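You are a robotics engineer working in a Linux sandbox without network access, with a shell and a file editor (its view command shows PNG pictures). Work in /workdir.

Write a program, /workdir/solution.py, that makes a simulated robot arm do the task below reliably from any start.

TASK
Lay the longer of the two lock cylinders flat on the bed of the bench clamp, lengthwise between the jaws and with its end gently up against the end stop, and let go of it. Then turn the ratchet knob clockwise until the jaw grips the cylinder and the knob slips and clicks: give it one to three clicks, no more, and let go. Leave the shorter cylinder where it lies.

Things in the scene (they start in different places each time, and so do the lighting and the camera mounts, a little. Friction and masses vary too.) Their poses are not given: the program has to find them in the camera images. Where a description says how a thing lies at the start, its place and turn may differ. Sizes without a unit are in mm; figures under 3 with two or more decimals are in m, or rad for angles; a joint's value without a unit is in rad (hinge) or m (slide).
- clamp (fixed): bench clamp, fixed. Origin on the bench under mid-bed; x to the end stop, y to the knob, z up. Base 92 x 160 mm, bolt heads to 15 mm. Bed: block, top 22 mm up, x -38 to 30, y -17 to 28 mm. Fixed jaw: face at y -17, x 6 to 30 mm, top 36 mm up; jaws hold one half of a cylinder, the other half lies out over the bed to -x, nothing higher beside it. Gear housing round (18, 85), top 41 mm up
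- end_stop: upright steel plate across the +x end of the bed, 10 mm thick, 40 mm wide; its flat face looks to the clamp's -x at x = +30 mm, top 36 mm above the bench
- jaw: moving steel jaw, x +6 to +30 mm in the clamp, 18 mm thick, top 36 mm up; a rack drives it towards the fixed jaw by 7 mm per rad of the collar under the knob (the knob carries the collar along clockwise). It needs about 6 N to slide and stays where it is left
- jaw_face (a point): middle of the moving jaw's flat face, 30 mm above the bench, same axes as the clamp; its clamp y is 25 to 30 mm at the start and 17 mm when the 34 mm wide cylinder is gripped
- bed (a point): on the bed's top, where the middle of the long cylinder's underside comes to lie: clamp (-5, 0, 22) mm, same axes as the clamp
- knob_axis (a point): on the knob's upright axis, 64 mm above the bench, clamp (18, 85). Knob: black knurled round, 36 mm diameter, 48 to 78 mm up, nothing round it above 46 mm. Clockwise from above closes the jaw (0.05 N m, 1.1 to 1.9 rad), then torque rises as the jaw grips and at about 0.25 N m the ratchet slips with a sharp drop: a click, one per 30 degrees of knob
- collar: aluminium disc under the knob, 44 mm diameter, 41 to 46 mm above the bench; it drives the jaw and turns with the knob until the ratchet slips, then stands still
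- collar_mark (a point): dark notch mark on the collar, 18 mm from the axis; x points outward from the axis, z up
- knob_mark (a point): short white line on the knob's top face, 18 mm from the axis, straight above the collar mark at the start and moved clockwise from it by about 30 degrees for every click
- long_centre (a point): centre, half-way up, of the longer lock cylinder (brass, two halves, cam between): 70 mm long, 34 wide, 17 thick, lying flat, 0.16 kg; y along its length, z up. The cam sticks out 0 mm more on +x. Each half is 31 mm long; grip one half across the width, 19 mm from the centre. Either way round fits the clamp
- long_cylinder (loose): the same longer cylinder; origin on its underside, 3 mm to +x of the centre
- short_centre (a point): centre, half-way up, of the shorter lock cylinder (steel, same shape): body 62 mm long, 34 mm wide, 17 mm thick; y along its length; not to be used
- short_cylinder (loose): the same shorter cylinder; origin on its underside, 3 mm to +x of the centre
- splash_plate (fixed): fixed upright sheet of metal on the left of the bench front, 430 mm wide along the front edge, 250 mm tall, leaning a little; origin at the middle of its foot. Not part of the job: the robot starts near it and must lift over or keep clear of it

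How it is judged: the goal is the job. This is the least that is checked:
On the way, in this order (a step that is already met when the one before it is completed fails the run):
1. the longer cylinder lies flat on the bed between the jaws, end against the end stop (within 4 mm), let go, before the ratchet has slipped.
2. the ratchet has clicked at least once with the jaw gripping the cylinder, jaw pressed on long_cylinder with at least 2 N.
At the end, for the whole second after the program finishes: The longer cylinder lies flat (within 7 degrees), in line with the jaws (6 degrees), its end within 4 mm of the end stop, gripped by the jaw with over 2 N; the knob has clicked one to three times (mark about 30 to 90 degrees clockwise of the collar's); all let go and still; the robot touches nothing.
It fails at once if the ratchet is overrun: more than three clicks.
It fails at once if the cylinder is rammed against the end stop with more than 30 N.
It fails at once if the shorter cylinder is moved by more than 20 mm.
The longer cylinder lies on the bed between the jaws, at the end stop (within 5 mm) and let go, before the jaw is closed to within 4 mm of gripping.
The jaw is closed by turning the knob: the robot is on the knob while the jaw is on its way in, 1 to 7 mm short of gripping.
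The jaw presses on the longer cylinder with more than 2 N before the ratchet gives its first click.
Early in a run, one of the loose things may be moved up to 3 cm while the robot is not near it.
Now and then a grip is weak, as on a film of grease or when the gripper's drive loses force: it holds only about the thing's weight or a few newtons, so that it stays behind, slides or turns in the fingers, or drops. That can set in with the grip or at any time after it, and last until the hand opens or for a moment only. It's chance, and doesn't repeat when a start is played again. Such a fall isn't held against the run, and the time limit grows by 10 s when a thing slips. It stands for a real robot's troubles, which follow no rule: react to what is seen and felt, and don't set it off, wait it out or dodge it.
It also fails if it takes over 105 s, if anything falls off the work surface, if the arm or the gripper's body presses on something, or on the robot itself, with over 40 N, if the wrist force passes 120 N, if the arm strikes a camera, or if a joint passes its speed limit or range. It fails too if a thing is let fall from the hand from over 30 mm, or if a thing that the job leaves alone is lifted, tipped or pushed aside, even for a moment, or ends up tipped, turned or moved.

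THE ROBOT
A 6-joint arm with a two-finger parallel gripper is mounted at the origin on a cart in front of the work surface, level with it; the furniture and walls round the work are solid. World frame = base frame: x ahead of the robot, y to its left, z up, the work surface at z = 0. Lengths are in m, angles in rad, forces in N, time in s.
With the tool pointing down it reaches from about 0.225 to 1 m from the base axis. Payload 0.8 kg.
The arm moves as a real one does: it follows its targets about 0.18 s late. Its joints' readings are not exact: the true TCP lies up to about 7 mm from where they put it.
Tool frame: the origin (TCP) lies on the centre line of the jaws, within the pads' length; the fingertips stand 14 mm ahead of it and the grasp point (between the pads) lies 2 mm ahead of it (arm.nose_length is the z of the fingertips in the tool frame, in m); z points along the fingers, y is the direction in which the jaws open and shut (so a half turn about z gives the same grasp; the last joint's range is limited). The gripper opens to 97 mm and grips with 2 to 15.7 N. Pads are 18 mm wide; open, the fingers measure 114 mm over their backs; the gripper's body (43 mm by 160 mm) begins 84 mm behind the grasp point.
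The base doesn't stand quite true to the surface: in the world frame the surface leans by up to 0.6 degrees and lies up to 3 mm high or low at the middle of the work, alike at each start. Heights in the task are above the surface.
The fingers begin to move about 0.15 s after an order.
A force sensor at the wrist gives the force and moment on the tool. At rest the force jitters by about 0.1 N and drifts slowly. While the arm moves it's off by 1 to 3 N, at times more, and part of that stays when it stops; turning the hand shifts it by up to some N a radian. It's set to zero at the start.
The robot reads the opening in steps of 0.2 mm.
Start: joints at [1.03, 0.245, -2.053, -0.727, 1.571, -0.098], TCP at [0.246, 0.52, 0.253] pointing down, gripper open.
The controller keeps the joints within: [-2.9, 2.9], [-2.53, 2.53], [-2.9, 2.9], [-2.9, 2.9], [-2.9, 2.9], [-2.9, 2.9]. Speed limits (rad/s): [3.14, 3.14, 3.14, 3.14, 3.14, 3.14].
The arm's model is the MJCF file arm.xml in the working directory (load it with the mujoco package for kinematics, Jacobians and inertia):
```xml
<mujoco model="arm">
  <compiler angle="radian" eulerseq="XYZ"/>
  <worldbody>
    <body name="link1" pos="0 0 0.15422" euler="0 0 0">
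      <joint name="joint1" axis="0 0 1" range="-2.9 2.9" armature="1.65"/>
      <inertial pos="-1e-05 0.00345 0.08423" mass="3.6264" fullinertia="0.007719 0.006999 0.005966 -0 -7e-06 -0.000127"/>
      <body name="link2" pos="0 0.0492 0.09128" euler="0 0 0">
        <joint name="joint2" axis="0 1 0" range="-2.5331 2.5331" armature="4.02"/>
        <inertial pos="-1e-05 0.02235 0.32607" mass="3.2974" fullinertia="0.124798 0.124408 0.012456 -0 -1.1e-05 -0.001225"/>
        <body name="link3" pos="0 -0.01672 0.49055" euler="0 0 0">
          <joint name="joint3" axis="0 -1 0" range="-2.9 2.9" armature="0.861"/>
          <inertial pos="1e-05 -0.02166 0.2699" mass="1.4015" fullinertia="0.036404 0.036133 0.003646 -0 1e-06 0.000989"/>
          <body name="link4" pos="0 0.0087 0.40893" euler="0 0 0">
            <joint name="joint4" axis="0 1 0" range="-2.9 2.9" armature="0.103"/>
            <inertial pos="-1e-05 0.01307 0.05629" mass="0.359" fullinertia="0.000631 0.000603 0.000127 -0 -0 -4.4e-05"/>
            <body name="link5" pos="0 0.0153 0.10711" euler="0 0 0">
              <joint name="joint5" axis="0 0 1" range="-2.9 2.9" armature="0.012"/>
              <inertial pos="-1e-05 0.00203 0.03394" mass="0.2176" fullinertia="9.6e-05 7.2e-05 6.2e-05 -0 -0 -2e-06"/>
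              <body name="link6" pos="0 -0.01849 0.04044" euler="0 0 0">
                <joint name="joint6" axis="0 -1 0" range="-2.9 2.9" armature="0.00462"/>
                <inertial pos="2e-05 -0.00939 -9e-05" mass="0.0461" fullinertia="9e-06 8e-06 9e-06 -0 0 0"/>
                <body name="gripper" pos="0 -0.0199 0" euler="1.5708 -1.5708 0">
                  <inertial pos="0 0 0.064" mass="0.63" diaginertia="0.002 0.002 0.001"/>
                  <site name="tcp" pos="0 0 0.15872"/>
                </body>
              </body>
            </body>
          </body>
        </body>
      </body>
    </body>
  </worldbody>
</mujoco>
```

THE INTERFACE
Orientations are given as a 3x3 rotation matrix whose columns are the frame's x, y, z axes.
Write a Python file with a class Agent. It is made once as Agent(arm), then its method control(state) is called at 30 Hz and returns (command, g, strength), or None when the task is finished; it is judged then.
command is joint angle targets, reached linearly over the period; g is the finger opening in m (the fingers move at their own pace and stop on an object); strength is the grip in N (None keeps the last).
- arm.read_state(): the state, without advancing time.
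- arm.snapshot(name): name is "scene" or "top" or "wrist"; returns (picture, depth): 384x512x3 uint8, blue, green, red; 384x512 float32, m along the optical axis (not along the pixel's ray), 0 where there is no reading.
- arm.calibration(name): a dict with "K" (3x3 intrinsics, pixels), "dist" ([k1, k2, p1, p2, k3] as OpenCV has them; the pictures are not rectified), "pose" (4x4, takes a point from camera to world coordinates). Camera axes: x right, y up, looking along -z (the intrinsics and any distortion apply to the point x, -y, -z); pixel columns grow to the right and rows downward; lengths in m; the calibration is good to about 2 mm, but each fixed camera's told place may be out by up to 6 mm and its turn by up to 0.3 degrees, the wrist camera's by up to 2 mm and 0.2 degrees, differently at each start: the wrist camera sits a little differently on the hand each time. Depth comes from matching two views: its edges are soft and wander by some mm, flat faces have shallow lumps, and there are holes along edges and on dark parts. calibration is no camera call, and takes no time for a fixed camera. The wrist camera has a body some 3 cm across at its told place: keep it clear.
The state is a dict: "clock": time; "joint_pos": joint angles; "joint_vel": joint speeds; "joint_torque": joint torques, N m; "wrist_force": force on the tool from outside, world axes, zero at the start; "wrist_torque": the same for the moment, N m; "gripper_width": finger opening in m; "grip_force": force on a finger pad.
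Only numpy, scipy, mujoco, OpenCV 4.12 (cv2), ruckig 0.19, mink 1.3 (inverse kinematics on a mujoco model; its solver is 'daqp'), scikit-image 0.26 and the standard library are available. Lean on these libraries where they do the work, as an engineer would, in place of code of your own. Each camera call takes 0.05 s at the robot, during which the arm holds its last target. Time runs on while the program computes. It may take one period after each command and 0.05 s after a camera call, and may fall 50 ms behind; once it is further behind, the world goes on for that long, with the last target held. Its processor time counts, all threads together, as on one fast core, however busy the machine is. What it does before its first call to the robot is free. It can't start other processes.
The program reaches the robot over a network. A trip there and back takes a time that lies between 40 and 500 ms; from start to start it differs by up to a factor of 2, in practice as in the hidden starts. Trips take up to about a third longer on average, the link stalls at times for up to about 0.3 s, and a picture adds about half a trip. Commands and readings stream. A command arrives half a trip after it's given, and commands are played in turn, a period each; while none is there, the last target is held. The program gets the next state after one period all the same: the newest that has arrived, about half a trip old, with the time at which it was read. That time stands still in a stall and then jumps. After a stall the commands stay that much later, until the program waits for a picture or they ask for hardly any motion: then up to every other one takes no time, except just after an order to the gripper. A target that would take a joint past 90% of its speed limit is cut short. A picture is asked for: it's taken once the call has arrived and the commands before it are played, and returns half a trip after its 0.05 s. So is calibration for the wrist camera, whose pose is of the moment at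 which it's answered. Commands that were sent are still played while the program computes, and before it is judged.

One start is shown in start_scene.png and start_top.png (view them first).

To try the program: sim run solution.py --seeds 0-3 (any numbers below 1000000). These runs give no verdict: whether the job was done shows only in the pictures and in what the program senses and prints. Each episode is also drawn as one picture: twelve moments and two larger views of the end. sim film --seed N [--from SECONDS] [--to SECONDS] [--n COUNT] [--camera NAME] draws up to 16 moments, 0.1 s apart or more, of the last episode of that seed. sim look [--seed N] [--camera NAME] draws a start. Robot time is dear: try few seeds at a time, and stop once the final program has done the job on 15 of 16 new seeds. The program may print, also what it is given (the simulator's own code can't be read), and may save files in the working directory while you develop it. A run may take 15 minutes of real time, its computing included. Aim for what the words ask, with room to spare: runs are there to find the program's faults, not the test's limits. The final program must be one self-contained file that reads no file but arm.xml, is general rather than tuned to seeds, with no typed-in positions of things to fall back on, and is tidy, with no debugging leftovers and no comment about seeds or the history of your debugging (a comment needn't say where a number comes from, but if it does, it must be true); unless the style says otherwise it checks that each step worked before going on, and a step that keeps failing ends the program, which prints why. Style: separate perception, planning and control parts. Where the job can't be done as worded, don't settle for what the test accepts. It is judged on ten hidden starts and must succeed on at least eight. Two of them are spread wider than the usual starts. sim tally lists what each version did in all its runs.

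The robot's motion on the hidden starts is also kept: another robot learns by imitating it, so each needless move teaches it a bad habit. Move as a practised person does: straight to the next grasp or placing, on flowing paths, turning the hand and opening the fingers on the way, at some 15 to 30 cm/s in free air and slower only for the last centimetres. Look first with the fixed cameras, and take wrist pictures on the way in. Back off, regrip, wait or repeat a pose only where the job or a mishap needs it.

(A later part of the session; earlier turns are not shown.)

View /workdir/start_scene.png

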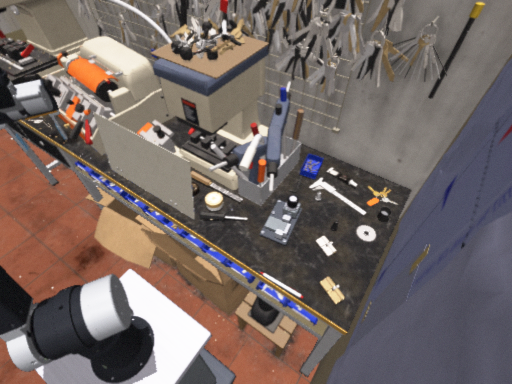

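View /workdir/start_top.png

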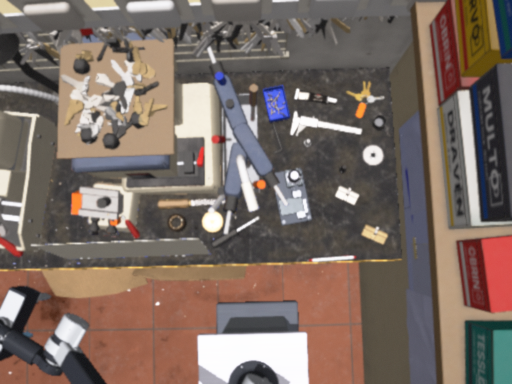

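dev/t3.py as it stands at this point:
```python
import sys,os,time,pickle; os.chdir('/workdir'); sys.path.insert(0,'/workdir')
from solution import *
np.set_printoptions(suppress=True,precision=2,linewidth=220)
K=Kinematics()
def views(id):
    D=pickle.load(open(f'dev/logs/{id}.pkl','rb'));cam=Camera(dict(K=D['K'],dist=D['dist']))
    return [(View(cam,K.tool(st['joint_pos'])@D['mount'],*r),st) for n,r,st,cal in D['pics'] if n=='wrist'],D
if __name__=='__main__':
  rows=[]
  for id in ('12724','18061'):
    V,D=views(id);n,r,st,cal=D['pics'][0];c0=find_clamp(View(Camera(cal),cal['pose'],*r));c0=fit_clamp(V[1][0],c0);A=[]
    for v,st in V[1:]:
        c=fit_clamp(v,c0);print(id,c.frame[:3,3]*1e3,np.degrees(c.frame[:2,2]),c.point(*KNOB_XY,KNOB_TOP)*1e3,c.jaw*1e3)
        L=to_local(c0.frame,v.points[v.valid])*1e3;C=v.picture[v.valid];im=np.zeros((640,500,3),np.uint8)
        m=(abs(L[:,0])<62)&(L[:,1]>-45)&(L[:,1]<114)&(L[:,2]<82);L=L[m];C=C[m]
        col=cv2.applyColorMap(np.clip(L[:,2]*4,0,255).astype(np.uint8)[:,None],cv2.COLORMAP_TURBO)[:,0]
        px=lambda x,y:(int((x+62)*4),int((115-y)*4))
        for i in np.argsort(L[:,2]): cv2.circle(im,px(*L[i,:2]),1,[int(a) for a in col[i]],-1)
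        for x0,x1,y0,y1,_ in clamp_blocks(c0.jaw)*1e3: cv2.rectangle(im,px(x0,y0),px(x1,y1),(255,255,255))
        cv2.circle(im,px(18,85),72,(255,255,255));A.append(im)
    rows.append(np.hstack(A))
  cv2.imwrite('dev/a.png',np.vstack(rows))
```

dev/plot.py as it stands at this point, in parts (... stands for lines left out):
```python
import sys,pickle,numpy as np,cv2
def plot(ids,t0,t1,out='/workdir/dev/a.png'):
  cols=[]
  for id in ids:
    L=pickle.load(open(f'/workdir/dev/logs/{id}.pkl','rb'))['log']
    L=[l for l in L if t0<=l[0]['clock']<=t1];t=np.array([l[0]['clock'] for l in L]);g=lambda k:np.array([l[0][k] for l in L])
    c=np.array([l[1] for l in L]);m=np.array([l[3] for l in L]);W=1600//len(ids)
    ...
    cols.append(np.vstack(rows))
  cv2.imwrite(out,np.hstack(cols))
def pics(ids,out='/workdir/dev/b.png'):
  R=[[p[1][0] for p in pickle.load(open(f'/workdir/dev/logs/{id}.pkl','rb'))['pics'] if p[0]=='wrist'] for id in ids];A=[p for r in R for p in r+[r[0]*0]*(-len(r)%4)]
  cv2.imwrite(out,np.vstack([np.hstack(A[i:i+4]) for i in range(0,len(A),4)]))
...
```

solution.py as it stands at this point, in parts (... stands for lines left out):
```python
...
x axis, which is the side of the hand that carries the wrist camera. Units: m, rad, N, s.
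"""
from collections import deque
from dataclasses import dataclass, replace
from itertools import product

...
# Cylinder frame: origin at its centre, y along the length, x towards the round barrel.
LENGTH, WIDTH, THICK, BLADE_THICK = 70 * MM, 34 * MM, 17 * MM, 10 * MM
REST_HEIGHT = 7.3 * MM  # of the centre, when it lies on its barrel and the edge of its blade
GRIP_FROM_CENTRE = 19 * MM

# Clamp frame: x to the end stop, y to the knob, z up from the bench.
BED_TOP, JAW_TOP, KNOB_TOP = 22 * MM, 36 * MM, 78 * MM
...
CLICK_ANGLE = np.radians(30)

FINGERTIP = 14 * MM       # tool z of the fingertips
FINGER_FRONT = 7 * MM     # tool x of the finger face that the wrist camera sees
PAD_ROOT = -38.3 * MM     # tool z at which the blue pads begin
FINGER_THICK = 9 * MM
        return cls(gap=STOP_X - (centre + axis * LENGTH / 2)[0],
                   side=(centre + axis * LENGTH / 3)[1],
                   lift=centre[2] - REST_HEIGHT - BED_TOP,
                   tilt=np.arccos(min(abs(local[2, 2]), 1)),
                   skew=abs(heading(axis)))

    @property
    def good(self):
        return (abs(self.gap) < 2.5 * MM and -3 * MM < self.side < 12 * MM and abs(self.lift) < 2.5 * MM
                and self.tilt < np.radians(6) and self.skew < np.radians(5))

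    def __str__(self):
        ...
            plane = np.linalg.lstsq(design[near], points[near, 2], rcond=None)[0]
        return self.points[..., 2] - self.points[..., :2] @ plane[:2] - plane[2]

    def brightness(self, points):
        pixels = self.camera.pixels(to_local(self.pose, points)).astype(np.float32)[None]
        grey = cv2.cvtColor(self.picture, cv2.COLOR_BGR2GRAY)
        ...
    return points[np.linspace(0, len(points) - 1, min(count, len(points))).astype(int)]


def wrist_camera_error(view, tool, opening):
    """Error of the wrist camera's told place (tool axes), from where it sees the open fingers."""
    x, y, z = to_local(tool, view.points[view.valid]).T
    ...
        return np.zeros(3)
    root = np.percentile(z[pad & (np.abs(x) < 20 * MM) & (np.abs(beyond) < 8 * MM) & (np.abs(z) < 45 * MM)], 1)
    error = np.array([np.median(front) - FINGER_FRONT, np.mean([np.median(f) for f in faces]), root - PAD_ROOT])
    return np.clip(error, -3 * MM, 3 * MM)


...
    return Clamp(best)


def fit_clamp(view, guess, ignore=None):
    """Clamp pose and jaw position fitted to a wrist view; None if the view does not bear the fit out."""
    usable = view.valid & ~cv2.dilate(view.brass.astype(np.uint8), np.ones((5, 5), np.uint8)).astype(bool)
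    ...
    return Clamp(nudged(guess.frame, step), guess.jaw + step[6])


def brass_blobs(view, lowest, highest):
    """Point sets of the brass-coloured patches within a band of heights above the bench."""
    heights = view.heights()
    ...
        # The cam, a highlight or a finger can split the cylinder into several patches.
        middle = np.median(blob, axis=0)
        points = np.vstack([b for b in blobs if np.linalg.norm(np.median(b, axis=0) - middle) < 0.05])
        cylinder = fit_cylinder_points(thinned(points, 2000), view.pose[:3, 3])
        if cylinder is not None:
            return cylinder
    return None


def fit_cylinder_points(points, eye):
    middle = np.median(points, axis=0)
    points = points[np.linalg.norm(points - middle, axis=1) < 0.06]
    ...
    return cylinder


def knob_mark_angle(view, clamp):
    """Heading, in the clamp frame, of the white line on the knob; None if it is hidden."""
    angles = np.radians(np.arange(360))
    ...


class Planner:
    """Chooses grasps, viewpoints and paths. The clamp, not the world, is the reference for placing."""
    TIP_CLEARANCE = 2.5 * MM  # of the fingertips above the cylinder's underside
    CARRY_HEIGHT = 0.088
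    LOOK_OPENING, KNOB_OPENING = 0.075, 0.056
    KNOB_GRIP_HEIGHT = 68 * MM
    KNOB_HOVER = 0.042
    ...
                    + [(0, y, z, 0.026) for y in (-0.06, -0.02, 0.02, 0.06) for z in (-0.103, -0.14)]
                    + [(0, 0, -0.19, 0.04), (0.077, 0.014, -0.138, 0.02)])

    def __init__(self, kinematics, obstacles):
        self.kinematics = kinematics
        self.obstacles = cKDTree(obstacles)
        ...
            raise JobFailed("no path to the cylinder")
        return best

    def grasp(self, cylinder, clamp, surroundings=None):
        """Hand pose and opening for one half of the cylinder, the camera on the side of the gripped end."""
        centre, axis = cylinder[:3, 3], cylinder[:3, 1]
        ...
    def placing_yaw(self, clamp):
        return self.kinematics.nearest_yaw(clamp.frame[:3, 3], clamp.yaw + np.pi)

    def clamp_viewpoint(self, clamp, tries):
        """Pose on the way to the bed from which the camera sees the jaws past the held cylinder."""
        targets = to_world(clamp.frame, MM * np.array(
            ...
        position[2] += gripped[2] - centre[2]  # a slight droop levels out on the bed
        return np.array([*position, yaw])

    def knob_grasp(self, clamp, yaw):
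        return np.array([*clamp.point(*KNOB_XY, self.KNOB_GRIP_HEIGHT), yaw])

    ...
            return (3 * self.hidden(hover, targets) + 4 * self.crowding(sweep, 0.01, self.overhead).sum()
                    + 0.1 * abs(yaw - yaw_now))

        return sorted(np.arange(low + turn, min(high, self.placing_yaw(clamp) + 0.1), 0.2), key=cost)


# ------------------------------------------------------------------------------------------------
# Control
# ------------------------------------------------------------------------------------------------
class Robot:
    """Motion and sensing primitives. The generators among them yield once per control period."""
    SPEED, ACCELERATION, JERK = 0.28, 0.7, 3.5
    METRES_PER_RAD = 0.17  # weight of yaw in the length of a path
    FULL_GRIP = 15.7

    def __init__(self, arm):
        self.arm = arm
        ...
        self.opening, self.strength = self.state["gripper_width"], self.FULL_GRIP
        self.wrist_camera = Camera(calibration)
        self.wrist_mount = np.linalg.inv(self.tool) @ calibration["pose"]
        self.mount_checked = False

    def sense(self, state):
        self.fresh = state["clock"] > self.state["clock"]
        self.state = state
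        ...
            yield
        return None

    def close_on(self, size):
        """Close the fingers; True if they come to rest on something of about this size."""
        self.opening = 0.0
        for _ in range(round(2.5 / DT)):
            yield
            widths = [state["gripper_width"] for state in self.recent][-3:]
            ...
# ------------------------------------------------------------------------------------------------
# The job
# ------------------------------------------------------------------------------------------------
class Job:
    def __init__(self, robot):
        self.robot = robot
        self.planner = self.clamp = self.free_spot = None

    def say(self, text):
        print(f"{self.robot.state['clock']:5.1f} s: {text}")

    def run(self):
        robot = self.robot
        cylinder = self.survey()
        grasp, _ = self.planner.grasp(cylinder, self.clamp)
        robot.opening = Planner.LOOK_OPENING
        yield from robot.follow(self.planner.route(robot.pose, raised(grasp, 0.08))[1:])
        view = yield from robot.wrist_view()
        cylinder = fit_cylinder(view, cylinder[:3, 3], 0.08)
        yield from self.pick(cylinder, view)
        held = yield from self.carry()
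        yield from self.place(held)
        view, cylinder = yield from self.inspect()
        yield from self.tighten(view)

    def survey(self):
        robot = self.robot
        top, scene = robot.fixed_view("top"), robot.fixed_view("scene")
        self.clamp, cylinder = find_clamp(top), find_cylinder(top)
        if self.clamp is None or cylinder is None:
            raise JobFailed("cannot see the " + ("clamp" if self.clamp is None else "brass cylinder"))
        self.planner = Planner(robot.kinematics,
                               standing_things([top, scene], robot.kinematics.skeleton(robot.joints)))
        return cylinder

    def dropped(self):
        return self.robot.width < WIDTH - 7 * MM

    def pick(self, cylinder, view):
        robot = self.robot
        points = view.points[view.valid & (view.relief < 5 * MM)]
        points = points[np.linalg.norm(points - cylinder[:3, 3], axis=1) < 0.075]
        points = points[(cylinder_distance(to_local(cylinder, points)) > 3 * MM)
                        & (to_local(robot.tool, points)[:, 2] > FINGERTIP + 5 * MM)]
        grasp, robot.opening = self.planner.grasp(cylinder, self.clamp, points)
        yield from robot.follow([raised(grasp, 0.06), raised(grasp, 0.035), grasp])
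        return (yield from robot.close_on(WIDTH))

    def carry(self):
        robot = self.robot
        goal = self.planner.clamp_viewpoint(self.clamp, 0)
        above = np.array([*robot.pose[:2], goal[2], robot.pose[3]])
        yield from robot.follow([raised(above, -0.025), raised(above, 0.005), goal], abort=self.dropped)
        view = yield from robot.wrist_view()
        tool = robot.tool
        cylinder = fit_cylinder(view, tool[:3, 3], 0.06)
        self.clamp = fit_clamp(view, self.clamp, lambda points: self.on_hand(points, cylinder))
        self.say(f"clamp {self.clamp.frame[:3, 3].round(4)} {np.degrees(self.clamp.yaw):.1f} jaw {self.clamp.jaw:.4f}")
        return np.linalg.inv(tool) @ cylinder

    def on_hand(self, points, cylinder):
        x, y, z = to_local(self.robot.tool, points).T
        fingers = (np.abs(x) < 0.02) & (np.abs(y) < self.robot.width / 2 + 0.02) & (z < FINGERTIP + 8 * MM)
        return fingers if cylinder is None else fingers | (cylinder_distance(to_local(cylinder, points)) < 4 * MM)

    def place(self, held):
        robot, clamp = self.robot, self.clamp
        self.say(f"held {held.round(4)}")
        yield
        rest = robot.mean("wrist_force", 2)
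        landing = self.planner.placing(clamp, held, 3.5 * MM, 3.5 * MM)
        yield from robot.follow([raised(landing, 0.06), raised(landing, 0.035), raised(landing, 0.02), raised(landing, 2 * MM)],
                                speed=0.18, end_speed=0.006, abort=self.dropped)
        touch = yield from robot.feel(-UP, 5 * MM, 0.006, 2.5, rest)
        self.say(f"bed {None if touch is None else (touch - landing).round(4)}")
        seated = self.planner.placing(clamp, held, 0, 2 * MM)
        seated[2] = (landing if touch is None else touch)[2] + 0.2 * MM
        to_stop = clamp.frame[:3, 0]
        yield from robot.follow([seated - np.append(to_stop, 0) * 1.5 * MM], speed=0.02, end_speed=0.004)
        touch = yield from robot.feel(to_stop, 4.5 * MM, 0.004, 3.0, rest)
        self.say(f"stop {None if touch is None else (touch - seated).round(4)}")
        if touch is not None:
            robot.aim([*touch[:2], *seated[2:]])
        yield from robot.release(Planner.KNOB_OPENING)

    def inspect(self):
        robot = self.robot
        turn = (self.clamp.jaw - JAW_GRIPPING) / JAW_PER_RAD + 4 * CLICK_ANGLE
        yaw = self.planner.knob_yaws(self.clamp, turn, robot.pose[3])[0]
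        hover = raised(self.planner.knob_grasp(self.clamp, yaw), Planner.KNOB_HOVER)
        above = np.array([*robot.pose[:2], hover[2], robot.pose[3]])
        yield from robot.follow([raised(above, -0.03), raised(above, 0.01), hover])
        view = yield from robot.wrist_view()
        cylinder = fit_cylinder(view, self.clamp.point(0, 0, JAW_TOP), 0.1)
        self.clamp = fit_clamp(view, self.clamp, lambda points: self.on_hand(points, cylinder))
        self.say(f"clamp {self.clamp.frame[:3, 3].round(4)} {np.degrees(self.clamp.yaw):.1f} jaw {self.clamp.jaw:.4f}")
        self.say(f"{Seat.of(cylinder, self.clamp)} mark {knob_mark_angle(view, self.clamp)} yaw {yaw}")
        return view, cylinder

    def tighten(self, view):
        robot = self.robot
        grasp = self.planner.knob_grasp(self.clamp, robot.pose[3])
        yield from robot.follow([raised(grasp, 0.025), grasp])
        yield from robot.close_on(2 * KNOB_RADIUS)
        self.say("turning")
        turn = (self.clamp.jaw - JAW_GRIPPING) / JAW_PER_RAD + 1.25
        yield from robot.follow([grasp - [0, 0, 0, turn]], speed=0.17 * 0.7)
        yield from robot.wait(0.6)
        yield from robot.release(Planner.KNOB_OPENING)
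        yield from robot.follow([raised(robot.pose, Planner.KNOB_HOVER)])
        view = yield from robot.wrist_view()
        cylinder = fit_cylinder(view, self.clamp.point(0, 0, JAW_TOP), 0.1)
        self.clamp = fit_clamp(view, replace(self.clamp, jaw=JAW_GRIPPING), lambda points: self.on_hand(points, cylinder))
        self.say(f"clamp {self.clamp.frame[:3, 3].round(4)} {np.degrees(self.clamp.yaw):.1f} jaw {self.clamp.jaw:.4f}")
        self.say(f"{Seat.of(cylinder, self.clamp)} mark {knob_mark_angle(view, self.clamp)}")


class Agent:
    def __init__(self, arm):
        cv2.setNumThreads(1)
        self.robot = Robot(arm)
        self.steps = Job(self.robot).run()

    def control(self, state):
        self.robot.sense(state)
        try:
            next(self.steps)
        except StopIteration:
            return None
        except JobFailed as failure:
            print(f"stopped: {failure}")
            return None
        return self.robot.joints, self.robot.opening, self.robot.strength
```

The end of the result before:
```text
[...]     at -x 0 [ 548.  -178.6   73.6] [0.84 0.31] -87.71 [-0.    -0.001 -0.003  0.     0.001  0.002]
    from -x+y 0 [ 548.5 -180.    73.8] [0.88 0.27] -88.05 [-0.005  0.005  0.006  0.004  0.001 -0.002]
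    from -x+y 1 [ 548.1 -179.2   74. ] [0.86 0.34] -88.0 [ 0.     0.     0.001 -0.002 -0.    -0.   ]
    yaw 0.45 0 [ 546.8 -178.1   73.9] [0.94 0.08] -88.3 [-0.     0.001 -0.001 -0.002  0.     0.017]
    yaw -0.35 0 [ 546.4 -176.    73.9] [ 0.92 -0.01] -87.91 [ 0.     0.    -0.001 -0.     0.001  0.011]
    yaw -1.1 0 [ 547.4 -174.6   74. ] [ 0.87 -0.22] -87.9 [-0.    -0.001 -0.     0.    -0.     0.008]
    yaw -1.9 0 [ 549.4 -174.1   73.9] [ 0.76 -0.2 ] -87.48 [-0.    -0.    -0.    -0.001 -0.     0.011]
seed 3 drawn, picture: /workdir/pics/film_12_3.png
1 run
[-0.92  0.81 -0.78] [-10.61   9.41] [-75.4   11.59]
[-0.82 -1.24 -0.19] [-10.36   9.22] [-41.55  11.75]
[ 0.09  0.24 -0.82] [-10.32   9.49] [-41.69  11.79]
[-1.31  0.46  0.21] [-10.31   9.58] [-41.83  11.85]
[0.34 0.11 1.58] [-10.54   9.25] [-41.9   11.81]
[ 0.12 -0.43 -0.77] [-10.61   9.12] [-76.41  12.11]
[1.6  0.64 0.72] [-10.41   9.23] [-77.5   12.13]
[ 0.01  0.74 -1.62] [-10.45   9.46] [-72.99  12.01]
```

```bash
cd /workdir/dev; cat > tq.py <<'E'
import sys,pickle,numpy as np,cv2
rows=[]
for id in sys.argv[1].split(','):
    L=pickle.load(open(f'/workdir/dev/logs/{id}.pkl','rb'))['log']
    L=[l for l in L if l[0]['grip_force']>1 and l[3][2]>.055 and l[3][2]<.072 and l[0]['gripper_width']>.0348]
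    if not L: continue
    a=np.array([L[0][3][3]-l[3][3] for l in L]);M=np.array([l[0]['wrist_torque'][2] for l in L]);F=np.array([l[0]['wrist_force'] for l in L])
    im=np.full((260,1500,3),255,np.uint8);X=lambda a:30+a*360;Y=lambda m:220-m*550
    for v in np.arange(0,4.1,.25): cv2.line(im,(int(X(v)),0),(int(X(v)),260),(225,)*3);cv2.putText(im,'%.2f'%v,(int(X(v)),255),0,.35,(0,0,0))
    for v in np.arange(0,.4,.05): cv2.line(im,(0,int(Y(v))),(1500,int(Y(v))),(225,)*3);cv2.putText(im,'%.2f'%v,(0,int(Y(v))),0,.35,(0,0,0))
    cv2.polylines(im,[np.c_[X(a),Y(np.linalg.norm(F,axis=1)/100)].astype(np.int32)],False,(0,180,0),1,cv2.LINE_AA)
    cv2.polylines(im,[np.c_[X(a),Y(M)].astype(np.int32)],False,(255,0,0),1,cv2.LINE_AA)
    for x,y in zip(X(a),Y(M)): cv2.circle(im,(int(x),int(y)),2,(0,0,255),-1)
    cv2.putText(im,id,(60,15),0,.5,(0,0,0));rows.append(im)
cv2.imwrite('/workdir/dev/a.png',np.vstack(rows))
E
python tq.py 18061
```

View /workdir/dev/a.png

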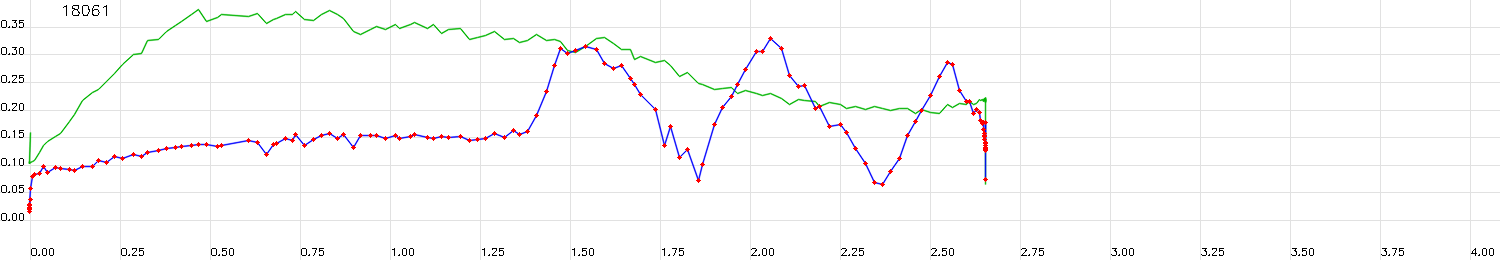

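```bash
cd /workdir; python - <<'E'
s=open('solution.py').read()
def rep(a,b):
    global s
    assert s.count(a)==1,(s.count(a),a); s=s.replace(a,b)
def between(a,b,new):
    global s
    i=s.index(a); j=s.index(b,i) if b else len(s); s=s[:i]+new+s[j:]
rep("FINGER_FRONT = 7 * MM     #","FINGER_FRONT = 9.5 * MM   #")
rep("return np.clip(error, -3 * MM, 3 * MM)","return np.clip(error, -5 * MM, 5 * MM)")
rep("from dataclasses import dataclass, replace","from dataclasses import dataclass")
rep("GRIP_FROM_CENTRE = 19 * MM\n","REST_ROLL = np.radians(8)\nGRIP_FROM_CENTRE = 19 * MM\n")
rep("tilt=np.arccos(min(abs(local[2, 2]), 1)),","tilt=np.hypot(np.arcsin(axis[2]), np.arcsin(abs(local[2, 0])) - REST_ROLL),")
rep("self.tilt < np.radians(6)","self.tilt < np.radians(5)")
rep('''    def brightness(self, points):''','''    def shows(self, points):
        """For each point, whether it is in the picture with nothing well in front of it."""
        columns, rows = np.round(self.camera.pixels(to_local(self.pose, points))).astype(int).T
        inside = (rows >= 0) & (rows < self.valid.shape[0]) & (columns >= 0) & (columns < self.valid.shape[1])
        rows, columns, eye = rows * inside, columns * inside, self.pose[:3, 3]
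        ahead = np.linalg.norm(points - eye, axis=1) - np.linalg.norm(self.points[rows, columns] - eye, axis=1)
        return inside & (~self.valid[rows, columns] | (ahead < 0.02))

    def brightness(self, points):''')
between("def fit_clamp(","def brass_blobs(",'''def clamp_points(view, tool, opening, cylinder):
    """Points of a wrist view that lie neither on the fingers nor on the cylinder, and which of them are at edges."""
    usable = view.valid & (view.points[..., 2] < 0.095)
    usable &= cv2.dilate(view.brass.astype(np.uint8), np.ones((3, 3), np.uint8)) == 0
    points, at_edge = view.points[usable], view.relief[usable] > 2.5 * MM
    x, y, z = to_local(tool, points).T
    keep = (np.abs(x) > 0.02) | (np.abs(y) > opening / 2 + 0.02) | (z > FINGERTIP + 6 * MM)
    if cylinder is not None:
        keep &= np.any(np.abs(to_local(cylinder, points)) > [0.026, LENGTH / 2 + 2 * MM, 0.011], axis=1)
    return points[keep], at_edge[keep]


def in_jaw_track(local):
    return np.all((local > MM * np.array([4, 18, 12])) & (local < MM * np.array([32, 57, 42])), axis=1)


def fit_clamp(points, at_edge, guess):
    """Clamp frame fitted to its fixed parts; None if the points do not bear the fit out."""
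    local = to_local(guess.frame, points)
    keep = np.all((local > [-0.055, -0.06, -0.012]) & (local < [0.063, 0.126, 0.09]), axis=1) & ~in_jaw_track(local)
    points, at_edge = points[keep], at_edge[keep]
    if np.sum(local[keep, 2] > 0.016) < 1500:
        return None
    sample = np.vstack([thinned(points[at_edge], 900), thinned(points[~at_edge], 700)])

    def misfit(step, cloud):
        return clamp_distance(to_local(nudged(guess.frame, step), cloud), guess.jaw) / MM

    step = np.zeros(6)
    for cloud, scale in ((sample[::3], 4.0), (sample, 1.0)):
        step = least_squares(misfit, step, args=(cloud,), loss="cauchy", f_scale=scale, max_nfev=20, ftol=1e-4,
                             x_scale=[MM] * 3 + [0.02] * 3).x
    if np.mean(np.abs(misfit(step, sample)) < 2.5) < 0.6:
        return None
    return nudged(guess.frame, step)


def measure_jaw(points, clamp, expected):
    """Clamp y of the moving jaw's face; the expected value where the jaw is hidden."""
    local = to_local(clamp.frame, points)
    local = thinned(local[in_jaw_track(local)], 800)
    faces = np.arange(14, 33, 0.25) * MM
    costs = [np.minimum(np.abs(clamp_distance(local, face)), 2 * MM).sum() + 1.5 * abs(face - expected)
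             for face in faces]
    return faces[np.argmin(costs)]


''')
rep('''        cylinder = fit_cylinder_points(thinned(points, 2000), view.pose[:3, 3])
        if cylinder is not None:
            return cylinder
''','''        points = points[np.linalg.norm(points - middle, axis=1) < 0.065]
        cylinder = fit_profile(thinned(points, 350), view.pose[:3, 3]) if len(points) > 250 else None
        if cylinder is not None:
            cylinder = fit_ends(view, points, cylinder)
        if cylinder is not None:
            return cylinder
''')
between("def fit_cylinder_points(","def knob_mark_angle(",'''def fit_profile(points, eye):
    """Fit the cylinder's shape to points, trying the attitudes that their principal axes suggest."""
    middle = points.mean(axis=0)
    longest, second, least = np.linalg.svd(points - middle, full_matrices=False)[2]
    centre = middle + 4 * MM * (middle - eye) / np.linalg.norm(middle - eye)

    def misfit(step, start):
        return cylinder_distance(to_local(nudged(start, step), points)) / MM

    fits = []
    for along, across in ((longest, second), (second, longest), (longest, least), (least, longest)):
        for sign in (1, -1):
            start = frame(centre, np.c_[sign * across, along, np.cross(sign * across, along)])
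            fit = least_squares(misfit, np.zeros(6), args=(start,), loss="soft_l1", f_scale=0.7, max_nfev=20,
                                ftol=1e-3, x_scale=[MM] * 3 + [0.04] * 3)
            fits.append((np.mean(np.minimum(np.abs(fit.fun), 3)), nudged(start, fit.x)))
        error, cylinder = min(fits, key=lambda item: item[0])
        if error < 0.6:
            break
    return cylinder if error < 1.0 else None


def fit_ends(view, points, cylinder):
    """Slide the cylinder along its length to match the ends that are in sight; None if too little of it is."""
    local = to_local(cylinder, points)
    along = local[np.abs(cylinder_distance(local * [1, 0, 1])) < 1.2 * MM, 1]
    if len(along) < 150:
        return None
    ends = np.percentile(along, [0.5, 99.5])
    if np.ptp(ends) < LENGTH / 2:
        return None
    shifts = [end - side * LENGTH / 2 for end, side in zip(ends, (-1, 1))
              if view.shows(to_world(cylinder, [[x, end + side * 4 * MM, 0] for x in (-0.012, 0, 0.012)])).all()]
    if not shifts or np.ptp(shifts) > 6 * MM:
        return cylinder
    return nudged(cylinder, [0, np.mean(shifts), 0, 0, 0, 0])


''')
rep('''    """Chooses grasps, viewpoints and paths. The clamp, not the world, is the reference for placing."""
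    TIP_CLEARANCE = 2.5 * MM  #''','''    """Chooses grasps, viewpoints and paths."""
    TIP_CLEARANCE = 4 * MM    #''')
rep("    CARRY_HEIGHT = 0.088\n","    CARRY_HEIGHT, LOOK_HEIGHT = 0.09, 0.1\n")
rep('''    def __init__(self, kinematics, obstacles):''','''    # Tool-frame points that must clear the clamp: the fingertips, and a cylinder between them.
    TIPS = np.array([(x, y, FINGERTIP) for x in (-0.009, 0.009) for y in (-0.04, -0.022, 0.022, 0.04)])
    LOAD = np.array([(x, y, 0.018) for x in (-0.054, -0.03, -0.007, 0.016) for y in (-0.017, 0.017)])

    def __init__(self, kinematics, obstacles):''')
rep('''    def grasp(self, cylinder, clamp, surroundings=None):''','''    def hop(self, start, goal, clamp, load=TIPS[:0]):
        """Control poses of the lowest arch from start to goal that takes fingers and load over the clamp."""
        body = np.vstack([self.TIPS, load])
        for height in max(start[2], goal[2]) + np.arange(0, 0.08, 0.0125):
            controls = [raised(end, share * (height - end[2])) for end, shares in ((start, (0.6, 1)), (goal, (1, 0.6)))
                        for share in shares if height - end[2] > 0.01] + [goal]
            underway = [pose for pose in spline([start, *controls], 40)
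                        if min(np.hypot(*(pose - end)[:2]) for end in (start, goal)) > 5 * MM]
            points = np.reshape([to_world(tool_frame(pose), body) for pose in underway], (-1, 3))
            if np.all(clamp_distance(to_local(clamp.frame, points), clamp.jaw) > 8 * MM):
                break
        return controls

    def cylinder_viewpoint(self, cylinder, clamp):
        grasp, _ = self.grasp(cylinder, clamp)
        return np.array([*grasp[:2], self.LOOK_HEIGHT, grasp[3]])

    def grasp(self, cylinder, clamp, surroundings=None):''')
between("    def clamp_viewpoint(","    def knob_grasp(",'''    def clamp_viewpoints(self, clamp):
        """Poses on the way to the bed from which the camera sees the jaws past the held cylinder, the best first."""
        targets = to_world(clamp.frame, MM * np.array(
            [[-30, -15, 22], [-30, 25, 22], [18, -25, 36], [18, 35, 36], [35, 0, 36], [18, 85, 78]]))
        options = []
        for x, y in product((0.055, 0.075, 0.095), (0.004, -0.025)):
            pose = np.array([*clamp.point(x, y, self.CARRY_HEIGHT), self.placing_yaw(clamp)])
            options.append((self.hidden(pose, targets) + 10 * self.crowding([pose], 0.005, self.overhead)[0]
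                            + x + abs(y), pose))
        return [pose for _, pose in sorted(options, key=lambda option: option[0])]

    def laying(self, clamp, held):
        """Hand poses that bring the held cylinder level just above the bed, and the pose with it at the stop.

        A cylinder that droops in the fingers is set down on its low end and pivoted level about it.
        """
        centre, axis = held[:3, 3], held[:3, 1] * np.sign(held[2, 1] - held[0, 1])  # axis: to the free end
        droop = np.arctan2(axis[2], -axis[0])
        across = held[:3, 0] * np.sign(held[1, 0])
        yaw = self.kinematics.nearest_yaw(clamp.frame[:3, 3], clamp.yaw + np.pi + heading(across) - np.pi / 2)
        turn = tool_frame([0, 0, 0, yaw])[:3, :3]
        pivot = centre + axis * ((np.array([0, 0, 6 * MM]) - centre) @ axis)
        reach = (centre - pivot) @ axis + LENGTH / 2  # from the pivot to the free end

        def pose(angle, gap, side):
            """The free end's lower edge is `gap` from the stop, and the lowest edge floats just above the bed."""
            forward = reach * np.cos(angle) - REST_HEIGHT * np.sin(angle)
            height = max(reach * np.sin(angle), (reach - LENGTH) * np.sin(angle)) + REST_HEIGHT * np.cos(angle)
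            place = clamp.point(STOP_X - gap - forward, side, BED_TOP + self.FLOAT + height)
            return np.array([*(place - turn @ [pivot[0], centre[1], pivot[2]]), yaw])

        gap = 4 * MM + THICK * max(np.sin(droop), 0)
        angles = np.linspace(droop, 0, 2 + int(abs(droop) / 0.2)) if abs(droop) > np.radians(3) else [0]
        return [pose(angle, gap, 3.5 * MM) for angle in angles], pose(0, 0, 2.5 * MM)

''')
rep("    CARRY_HEIGHT, LOOK","    FLOAT = 0.8 * MM          # of the cylinder above the bed while it is slid to the stop\n    CARRY_HEIGHT, LOOK")
rep("        return sorted(np.arange(low + turn, min(high, self.placing_yaw(clamp) + 0.1), 0.2), key=cost)",
    "        return sorted(np.arange(min(high, self.placing_yaw(clamp) + 0.2), low + turn, -0.2), key=cost)")
between("    def feel(","    def close_on(",'''    def pressing(self, rest, limit):
        """An abort test: is the hand being pushed up by more than the limit?"""
        return lambda: (self.mean("wrist_force", 2) - rest)[2] > limit

    def slide_to(self, expected, direction, rest, speed=0.005):
        """Creep towards a contact expected at a pose, easing off the surface below; the pose where it is felt."""
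        for _ in range(round(4 / DT)):
            force = self.mean("wrist_force", 2) - rest
            past = (self.measured_pose - expected)[:3] @ direction
            if -force @ direction > (2.5 if past > -3 * MM else 7):
                return self.measured_pose
            if past > 4 * MM:
                break
            if self.fresh and (self.pose - expected)[:3] @ direction < 7 * MM:
                self.aim(self.pose + np.append(speed * direction + 0.002 * UP * (force[2] > 3), 0) * DT)
            yield
        return None

    def turn_knob(self, free, total, clicks):
        """Turn clockwise, briskly for the angle `free`, until `clicks` have been felt or by a little over `total`.

        The hand gives way to sideways forces, so that it stays on the knob's axis. Returns the clicks felt.
        """
        start, rest_force = self.pose.copy(), self.unloaded_force
        counter = ClickCounter(self.unloaded_twist)
        limit = min(total + 0.3, start[3] - self.kinematics.yaw_range(start[:3])[0])
        generator, wish, now = ruckig.Ruckig(1, DT), ruckig.InputParameter(1), ruckig.OutputParameter(1)
        wish.max_acceleration, wish.max_jerk = [5.0], [40.0]
        goal, give, waited = limit, np.zeros(3), 0.0
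        while waited < 1.0:
            turned, sent = start[3] - self.measured_pose[3], wish.current_position[0]
            if self.fresh:
                if counter.update(turned, self.state["wrist_torque"][2]):
                    goal = min(goal, counter.seated_angle(clicks))
                if self.mean("grip_force", 4) < self.strength / 2:
                    goal = min(goal, sent + 0.1)
                force = self.mean("wrist_force", 3) - rest_force
                give = np.clip(give + 6e-5 * DT * (force - np.clip(force, -2, 2)), -4 * MM, 4 * MM)
            wish.target_position = [max(goal, sent)]
            wish.max_velocity = [1.4 if sent < free - 0.1 else 0.8]
            generator.update(wish, now)
            now.pass_to_input(wish)
            self.aim(start + [*give, -now.new_position[0]])
            if sent > goal - 1e-3:
                if sent - turned < 0.05:
                    break
                waited += DT
            yield
        return counter.count

''')
rep('''        self.opening = 0.0
        for _ in range(round(2.5''','''        self.unloaded_force, self.unloaded_twist = self.mean("wrist_force", 6), self.mean("wrist_torque", 6)[2]
        self.opening = 0.0
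        for _ in range(round(2.5''')
rep("        self.mount_checked = False\n","        self.mount_checked = False\n        self.unloaded_force, self.unloaded_twist = np.zeros(3), 0.0  # wrist readings just before the last grasp\n")
rep('''class Robot:
''','''class ClickCounter:
    """Counts the ratchet's clicks: each is a peak of the wrist's twist followed by a deep drop."""
    PEAK, SWING = 0.17, 0.09       # N m
    PEAK_PAST_TOOTH = 0.13         # knob angle from a seated tooth to the next peak

    def __init__(self, rest):
        self.rest, self.count = rest, 0
        self.rising, self.extreme, self.peak_angle = True, 0.0, 0.0

    def update(self, angle, twist):
        """Take one reading; True if it completes a click."""
        twist -= self.rest
        if (twist > self.extreme) == self.rising:
            self.extreme = twist
            self.peak_angle = angle if self.rising else self.peak_angle
        elif abs(twist - self.extreme) > self.SWING and (self.extreme > self.PEAK or not self.rising):
            self.count += self.rising
            self.rising, self.extreme = not self.rising, twist
            return not self.rising
        return False

    def seated_angle(self, clicks):
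        """The angle at which the ratchet will sit in its tooth after this many clicks in all."""
        return self.peak_angle - self.PEAK_PAST_TOOTH + (clicks - self.count + 1) * CLICK_ANGLE


class Robot:
''')
between("class Job:","class Agent:",'''class Job:
    CLICKS = 2
    LAYING_TRIES, TURNING_TRIES = 5, 4

    def __init__(self, robot):
        self.robot = robot
        self.planner = self.clamp = None

    def say(self, text):
        print(f"{self.robot.state['clock']:5.1f} s: {text}")

    def run(self):
        rough = self.survey()
        self.robot.opening = Planner.LOOK_OPENING
        viewpoint = self.planner.cylinder_viewpoint(rough, self.clamp)
        yield from self.robot.follow(self.planner.route(self.robot.pose, viewpoint)[1:])
        view = yield from self.lay_cylinder(rough[:3, 3])
        yield from self.tighten(view)

    def survey(self):
        """Find the clamp, the obstacles and, roughly, the cylinder with the fixed cameras."""
        robot = self.robot
        views = [robot.fixed_view("top"), robot.fixed_view("scene")]
        self.clamp, cylinder = first_found(find_clamp, views), first_found(find_cylinder, views)
        if self.clamp is None or cylinder is None:
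            raise JobFailed("cannot see the " + ("clamp" if self.clamp is None else "brass cylinder"))
        self.planner = Planner(robot.kinematics, standing_things(views, robot.kinematics.skeleton(robot.joints)))
        return cylinder

    def move(self, goal, load=Planner.LOAD[:0], **options):
        return self.robot.follow(self.planner.hop(self.robot.pose, goal, self.clamp, load), **options)

    def dropped(self):
        return self.robot.width < WIDTH - 7 * MM

    def update_clamp(self, view, cylinder):
        """Refit the clamp to a wrist view. Returns the points that were used, or None if the fit fails."""
        points, at_edge = clamp_points(view, self.robot.tool, self.robot.width, cylinder)
        fitted = fit_clamp(points, at_edge, self.clamp)
        if fitted is None:
            return None
        self.clamp.frame = fitted
        return points

    # Laying the cylinder in the clamp

    def lay_cylinder(self, near):
        """Get the cylinder onto the bed at the stop. Returns the view from above the knob that shows it there."""
        view, cylinder = yield from self.locate(near)
        for _ in range(self.LAYING_TRIES):
            trouble = yield from self.transfer(view, cylinder)
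            if trouble is None:
                view, cylinder = yield from self.inspect()
                seat = None if cylinder is None else Seat.of(cylinder, self.clamp)
                if seat is not None and seat.good:
                    self.say(f"cylinder laid: {seat}")
                    return view
                trouble = f"the cylinder is not seated ({seat or 'not in sight'})"
                near = self.clamp.point(-0.025, 0, JAW_TOP) if cylinder is None else cylinder[:3, 3]
            else:
                near = self.robot.measured_pose[:3] if self.lost_at is None else self.lost_at
                cylinder = None
            self.say(trouble)
            if cylinder is None:
                yield from self.robot.release(Planner.LOOK_OPENING)
                yield from self.move(self.viewpoint_over(near, 0.125))
                view, cylinder = yield from self.locate(near)
        raise JobFailed(f"could not lay the cylinder in {self.LAYING_TRIES} tries: {trouble}")

    def viewpoint_over(self, point, height):
        return np.array([*point[:2], height, self.robot.kinematics.nearest_yaw(point, self.robot.pose[3])])

    def locate(self, near):
        """Find the cylinder with the wrist camera; if need be from higher up, then by way of the fixed cameras."""
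        robot = self.robot
        for step in ("here", "higher", "fixed cameras"):
            if step == "higher":
                yield from self.move(self.viewpoint_over(near, 0.2))
            elif step == "fixed cameras":
                rough = first_found(find_cylinder, map(robot.fixed_view, ("top", "scene")))
                if rough is None:
                    break
                near = rough[:3, 3]
                yield from self.move(self.planner.cylinder_viewpoint(rough, self.clamp))
            view = yield from robot.wrist_view()
            cylinder = fit_cylinder(view, np.append(near[:2], 0.02), 0.2 if step == "higher" else 0.11)
            if cylinder is not None:
                return view, cylinder
        raise JobFailed("cannot find the brass cylinder")

    def transfer(self, view, cylinder):
        """Pick the cylinder up and lay it in the clamp. Returns None, or what went wrong."""
        self.lost_at = None
        if not (yield from self.pick(view, cylinder)):
            return "the grasp missed"
        held = yield from self.carry()
        if held is None:
            return "the cylinder slipped out of the fingers"
        return (yield from self.place(held))

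    def pick(self, view, cylinder):
        robot = self.robot
        if abs(cylinder[2, 0]) > 0.8:
            raise JobFailed("the cylinder stands on its edge, where it cannot be gripped across its width")
        grasp, robot.opening = self.planner.grasp(cylinder, self.clamp, surroundings(view, robot.tool, cylinder))
        blocked = robot.pressing(robot.state["wrist_force"], 10)
        return (yield from self.move(grasp, abort=blocked)) and (yield from robot.close_on(WIDTH))

    def carry(self):
        """Take the cylinder to the clamp and see both. Returns its frame in the hand, or None if it is lost."""
        robot = self.robot
        for viewpoint in self.planner.clamp_viewpoints(self.clamp)[:3]:
            if not (yield from self.move(viewpoint, Planner.LOAD, abort=self.dropped)):
                return None
            view = yield from robot.wrist_view()
            if self.dropped():
                return None
            cylinder = fit_cylinder(view, robot.tool[:3, 3], 0.06)
            if cylinder is not None and self.update_clamp(view, cylinder) is not None:
                return np.linalg.inv(robot.tool) @ cylinder
        raise JobFailed("cannot see the clamp and the held cylinder together")

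    def place(self, held):
        """Lower the cylinder between the jaws, slide it to the stop and let go. Returns None, or what went wrong."""
        robot, rest = self.robot, self.robot.state["wrist_force"]
        (landing, *levelling), seated = self.planner.laying(self.clamp, held)
        to_stop = np.append(self.clamp.frame[:3, 0], 0)
        load = to_world(held, list(product((-WIDTH / 2, WIDTH / 2), (-LENGTH / 2, LENGTH / 2), (-THICK / 2, THICK / 2))))
        # Coming down a little towards the stop takes up the joints' friction before the slide begins.
        *arch, _ = self.planner.hop(robot.pose, landing - 4 * MM * to_stop, self.clamp, load)
        blocked = robot.pressing(rest, 12)
        if not (yield from robot.follow([*arch, landing], speed=0.2, abort=lambda: self.dropped() or blocked())):
            return "the cylinder slipped out of the fingers" if self.dropped() else "the cylinder caught on the clamp"
        if levelling:
            robot.strength = Robot.LIGHT_GRIP
            yield from robot.follow([raised(pose, -Planner.FLOAT) for pose in levelling], speed=0.05)
            robot.strength = Robot.FULL_GRIP
        yield from robot.follow([seated - 2 * MM * to_stop], speed=0.03, end_speed=0.005)
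        touch = yield from robot.slide_to(seated, to_stop[:3], rest)
        self.say(f"DEBUG held {held[:3, 3] / MM} {held[:3, 1]} touch {None if touch is None else (touch - seated) @ to_stop / MM}")
        robot.aim([*(robot.measured_pose if touch is None else touch)[:2], robot.pose[2] - Planner.FLOAT, seated[3]])
        yield from robot.release(Planner.KNOB_OPENING)
        return None

    def inspect(self):
        """Go over the knob and look at the clamp. Returns the view and the cylinder's frame, or None for that."""
        turn = (JAW_START - JAW_GRIPPING) / JAW_PER_RAD + 5 * CLICK_ANGLE
        for yaw in self.planner.knob_yaws(self.clamp, turn, self.robot.pose[3])[:7:3]:
            yield from self.move(raised(self.planner.knob_grasp(self.clamp, yaw), Planner.KNOB_HOVER))
            view = yield from self.robot.wrist_view()
            cylinder = fit_cylinder(view, self.clamp.point(0, 0, JAW_TOP), 0.12)
            points = self.update_clamp(view, cylinder)
            if points is not None:
                self.clamp.jaw = measure_jaw(points, self.clamp, self.clamp.jaw)
                return view, cylinder
        raise JobFailed("cannot see the clamp from above the knob")

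    # Tightening

    def tighten(self, view):
        """Turn the knob until the ratchet has clicked twice, and check that by the knob's mark and the jaw."""
        robot, clamp = self.robot, self.clamp
        first_mark, first_jaw = knob_mark_angle(view, clamp), clamp.jaw
        felt, slipped = 0, 0.0  # clicks felt; the knob's angle past the collar
        for _ in range(self.TURNING_TRIES):
            free = max(clamp.jaw - JAW_GRIPPING, 0) / JAW_PER_RAD
            ratchet = self.CLICKS * CLICK_ANGLE - slipped
            felt += yield from self.stroke(free, free + ratchet, max(round(ratchet / CLICK_ANGLE), 1))

            view = yield from robot.wrist_view()
            cylinder = fit_cylinder(view, clamp.point(0, 0, JAW_TOP), 0.06)
            points, mark = self.update_clamp(view, cylinder), knob_mark_angle(view, clamp)
            turned = None if None in (mark, first_mark) else (first_mark - mark + 0.5) % (2 * np.pi) - 0.5
            if felt or turned is not None:
                clamp.jaw = JAW_GRIPPING if turned is None else max(first_jaw - turned * JAW_PER_RAD, JAW_GRIPPING)
            if points is not None:
                clamp.jaw = measure_jaw(points, clamp, clamp.jaw)
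            closed = clamp.jaw < JAW_GRIPPING + 1.5 * MM
            travel = first_jaw - (JAW_GRIPPING if closed else clamp.jaw)
            slipped = felt * CLICK_ANGLE if turned is None else max(turned - travel / JAW_PER_RAD, 0)
            self.say(f"{felt} clicks felt, knob {np.degrees(slipped):.0f} deg past the collar, jaw at {clamp.jaw / MM:.1f} mm"
                     f" DEBUG {first_jaw}")
            if slipped > (self.CLICKS - 0.7) * CLICK_ANGLE:
                if not closed:
                    raise JobFailed("the ratchet slips although the jaw has not closed on the cylinder")
                self.say("done; cylinder " + ("hidden" if cylinder is None else str(Seat.of(cylinder, clamp))))
                return
        raise JobFailed(f"the ratchet has not clicked after {self.TURNING_TRIES} turns of the knob")

    def stroke(self, free, total, clicks):
        """Grip the knob, turn it, let go and rise. Returns the clicks felt."""
        robot, felt = self.robot, 0
        lowest, _ = robot.kinematics.yaw_range(robot.pose[:3])
        grasp = self.planner.knob_grasp(self.clamp, max(robot.pose[3], lowest + total + 0.3))
        blocked = robot.pressing(robot.state["wrist_force"], 10)
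        if (yield from robot.follow([raised(grasp, 0.035), raised(grasp, 0.025), grasp], abort=blocked)):
            if (yield from robot.close_on(2 * KNOB_RADIUS)):
                felt = yield from robot.turn_knob(free, total, clicks)
        yield from robot.release(Planner.KNOB_OPENING)
        yield from robot.follow([raised(robot.pose, Planner.KNOB_HOVER)])
        return felt


''')
rep("        self.planner = self.clamp = None\n","        self.planner = self.clamp = None\n        self.lost_at = None  # where the hand was when the cylinder left it\n")
rep("        return self.robot.width < WIDTH - 7 * MM\n","""        if self.lost_at is None and self.robot.width < WIDTH - 7 * MM:
            self.lost_at = self.robot.measured_pose[:3]
        return self.lost_at is not None
""")
rep("    FULL_GRIP = 15.7\n","    FULL_GRIP, LIGHT_GRIP = 15.7, 5.0\n")
rep("def knob_mark_angle(",'''def surroundings(view, tool, cylinder):
    """Points round the cylinder that the fingers could strike."""
    points = view.points[view.valid & (view.relief < 5 * MM)]
    points = points[np.linalg.norm(points - cylinder[:3, 3], axis=1) < 0.075]
    return points[(cylinder_distance(to_local(cylinder, points)) > 3 * MM)
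                  & (to_local(tool, points)[:, 2] > FINGERTIP + 5 * MM)]


def knob_mark_angle(''')
rep("def wrist_camera_error(",'''def first_found(find, views):
    return next((found for found in map(find, views) if found is not None), None)


def wrist_camera_error(''')
open('solution.py','w').write(s)
E
cat > dev/t5.py <<'E'
from t3 import *
import solution
for id in sys.argv[1].split(','):
    V,D=views(id);n,r,st,cal=D['pics'][0];c=find_clamp(View(Camera(cal),cal['pose'],*r))
    for k,(v,st) in enumerate(V):
        T=K.tool(st['joint_pos']);t=time.time();y=fit_cylinder(v,T[:3,3]-[0,0,.04],.13);t1=time.time()
        if y is not None:
            P=np.vstack(brass_blobs(v,3e-3,.2));l=to_local(y,P);l=l[(abs(cylinder_distance(l*[1,0,1]))<1.2e-3)&(abs(l[:,1])<.045)];print(id,k,'ends',np.percentile(l[:,1],[.5,99.5])*1e3,'res',np.mean(np.minimum(abs(cylinder_distance(to_local(y,P[np.linalg.norm(P-y[:3,3],axis=1)<.05]))),3e-3)).round(5)*1e3,end=' ')
        p,e=clamp_points(v,T,st['gripper_width'],y);f=fit_clamp(p,e,c);t2=time.time()
        if f is not None and k:
            c.frame=f;j=measure_jaw(p,c,.022);print(f[:3,3]*1e3,'jaw',j*1e3,y is not None and Seat.of(y,c),np.diff([t,t1,t2,time.time()]),end='')
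        print()
E
cd dev; python t5.py 18061
```

```text
18061 0 ends [-34.93  34.93] res 0.51 
18061 1 ends [-34.21  34.2 ] res 0.47 [ 467.65 -156.18   -2.42] jaw 27.0 -72.7 mm from the stop, 5.7 mm aside, 50.1 mm up, tilt 1.1 deg, skew 3.4 deg [0.04 0.12 0.05]
18061 2 ends [-34.51  34.51] res 0.53 [ 465.87 -157.83   -3.7 ] jaw 27.0 1.8 mm from the stop, 4.8 mm aside, -0.1 mm up, tilt 1.1 deg, skew 0.5 deg [0.06 0.15 0.06]
18061 3 ends [-35.    23.42] res 0.5599999999999999 [ 465.52 -151.62   -2.74] jaw 16.5 2.0 mm from the stop, 0.2 mm aside, -0.3 mm up, tilt 0.6 deg, skew 0.9 deg [0.08 0.16 0.05]
```

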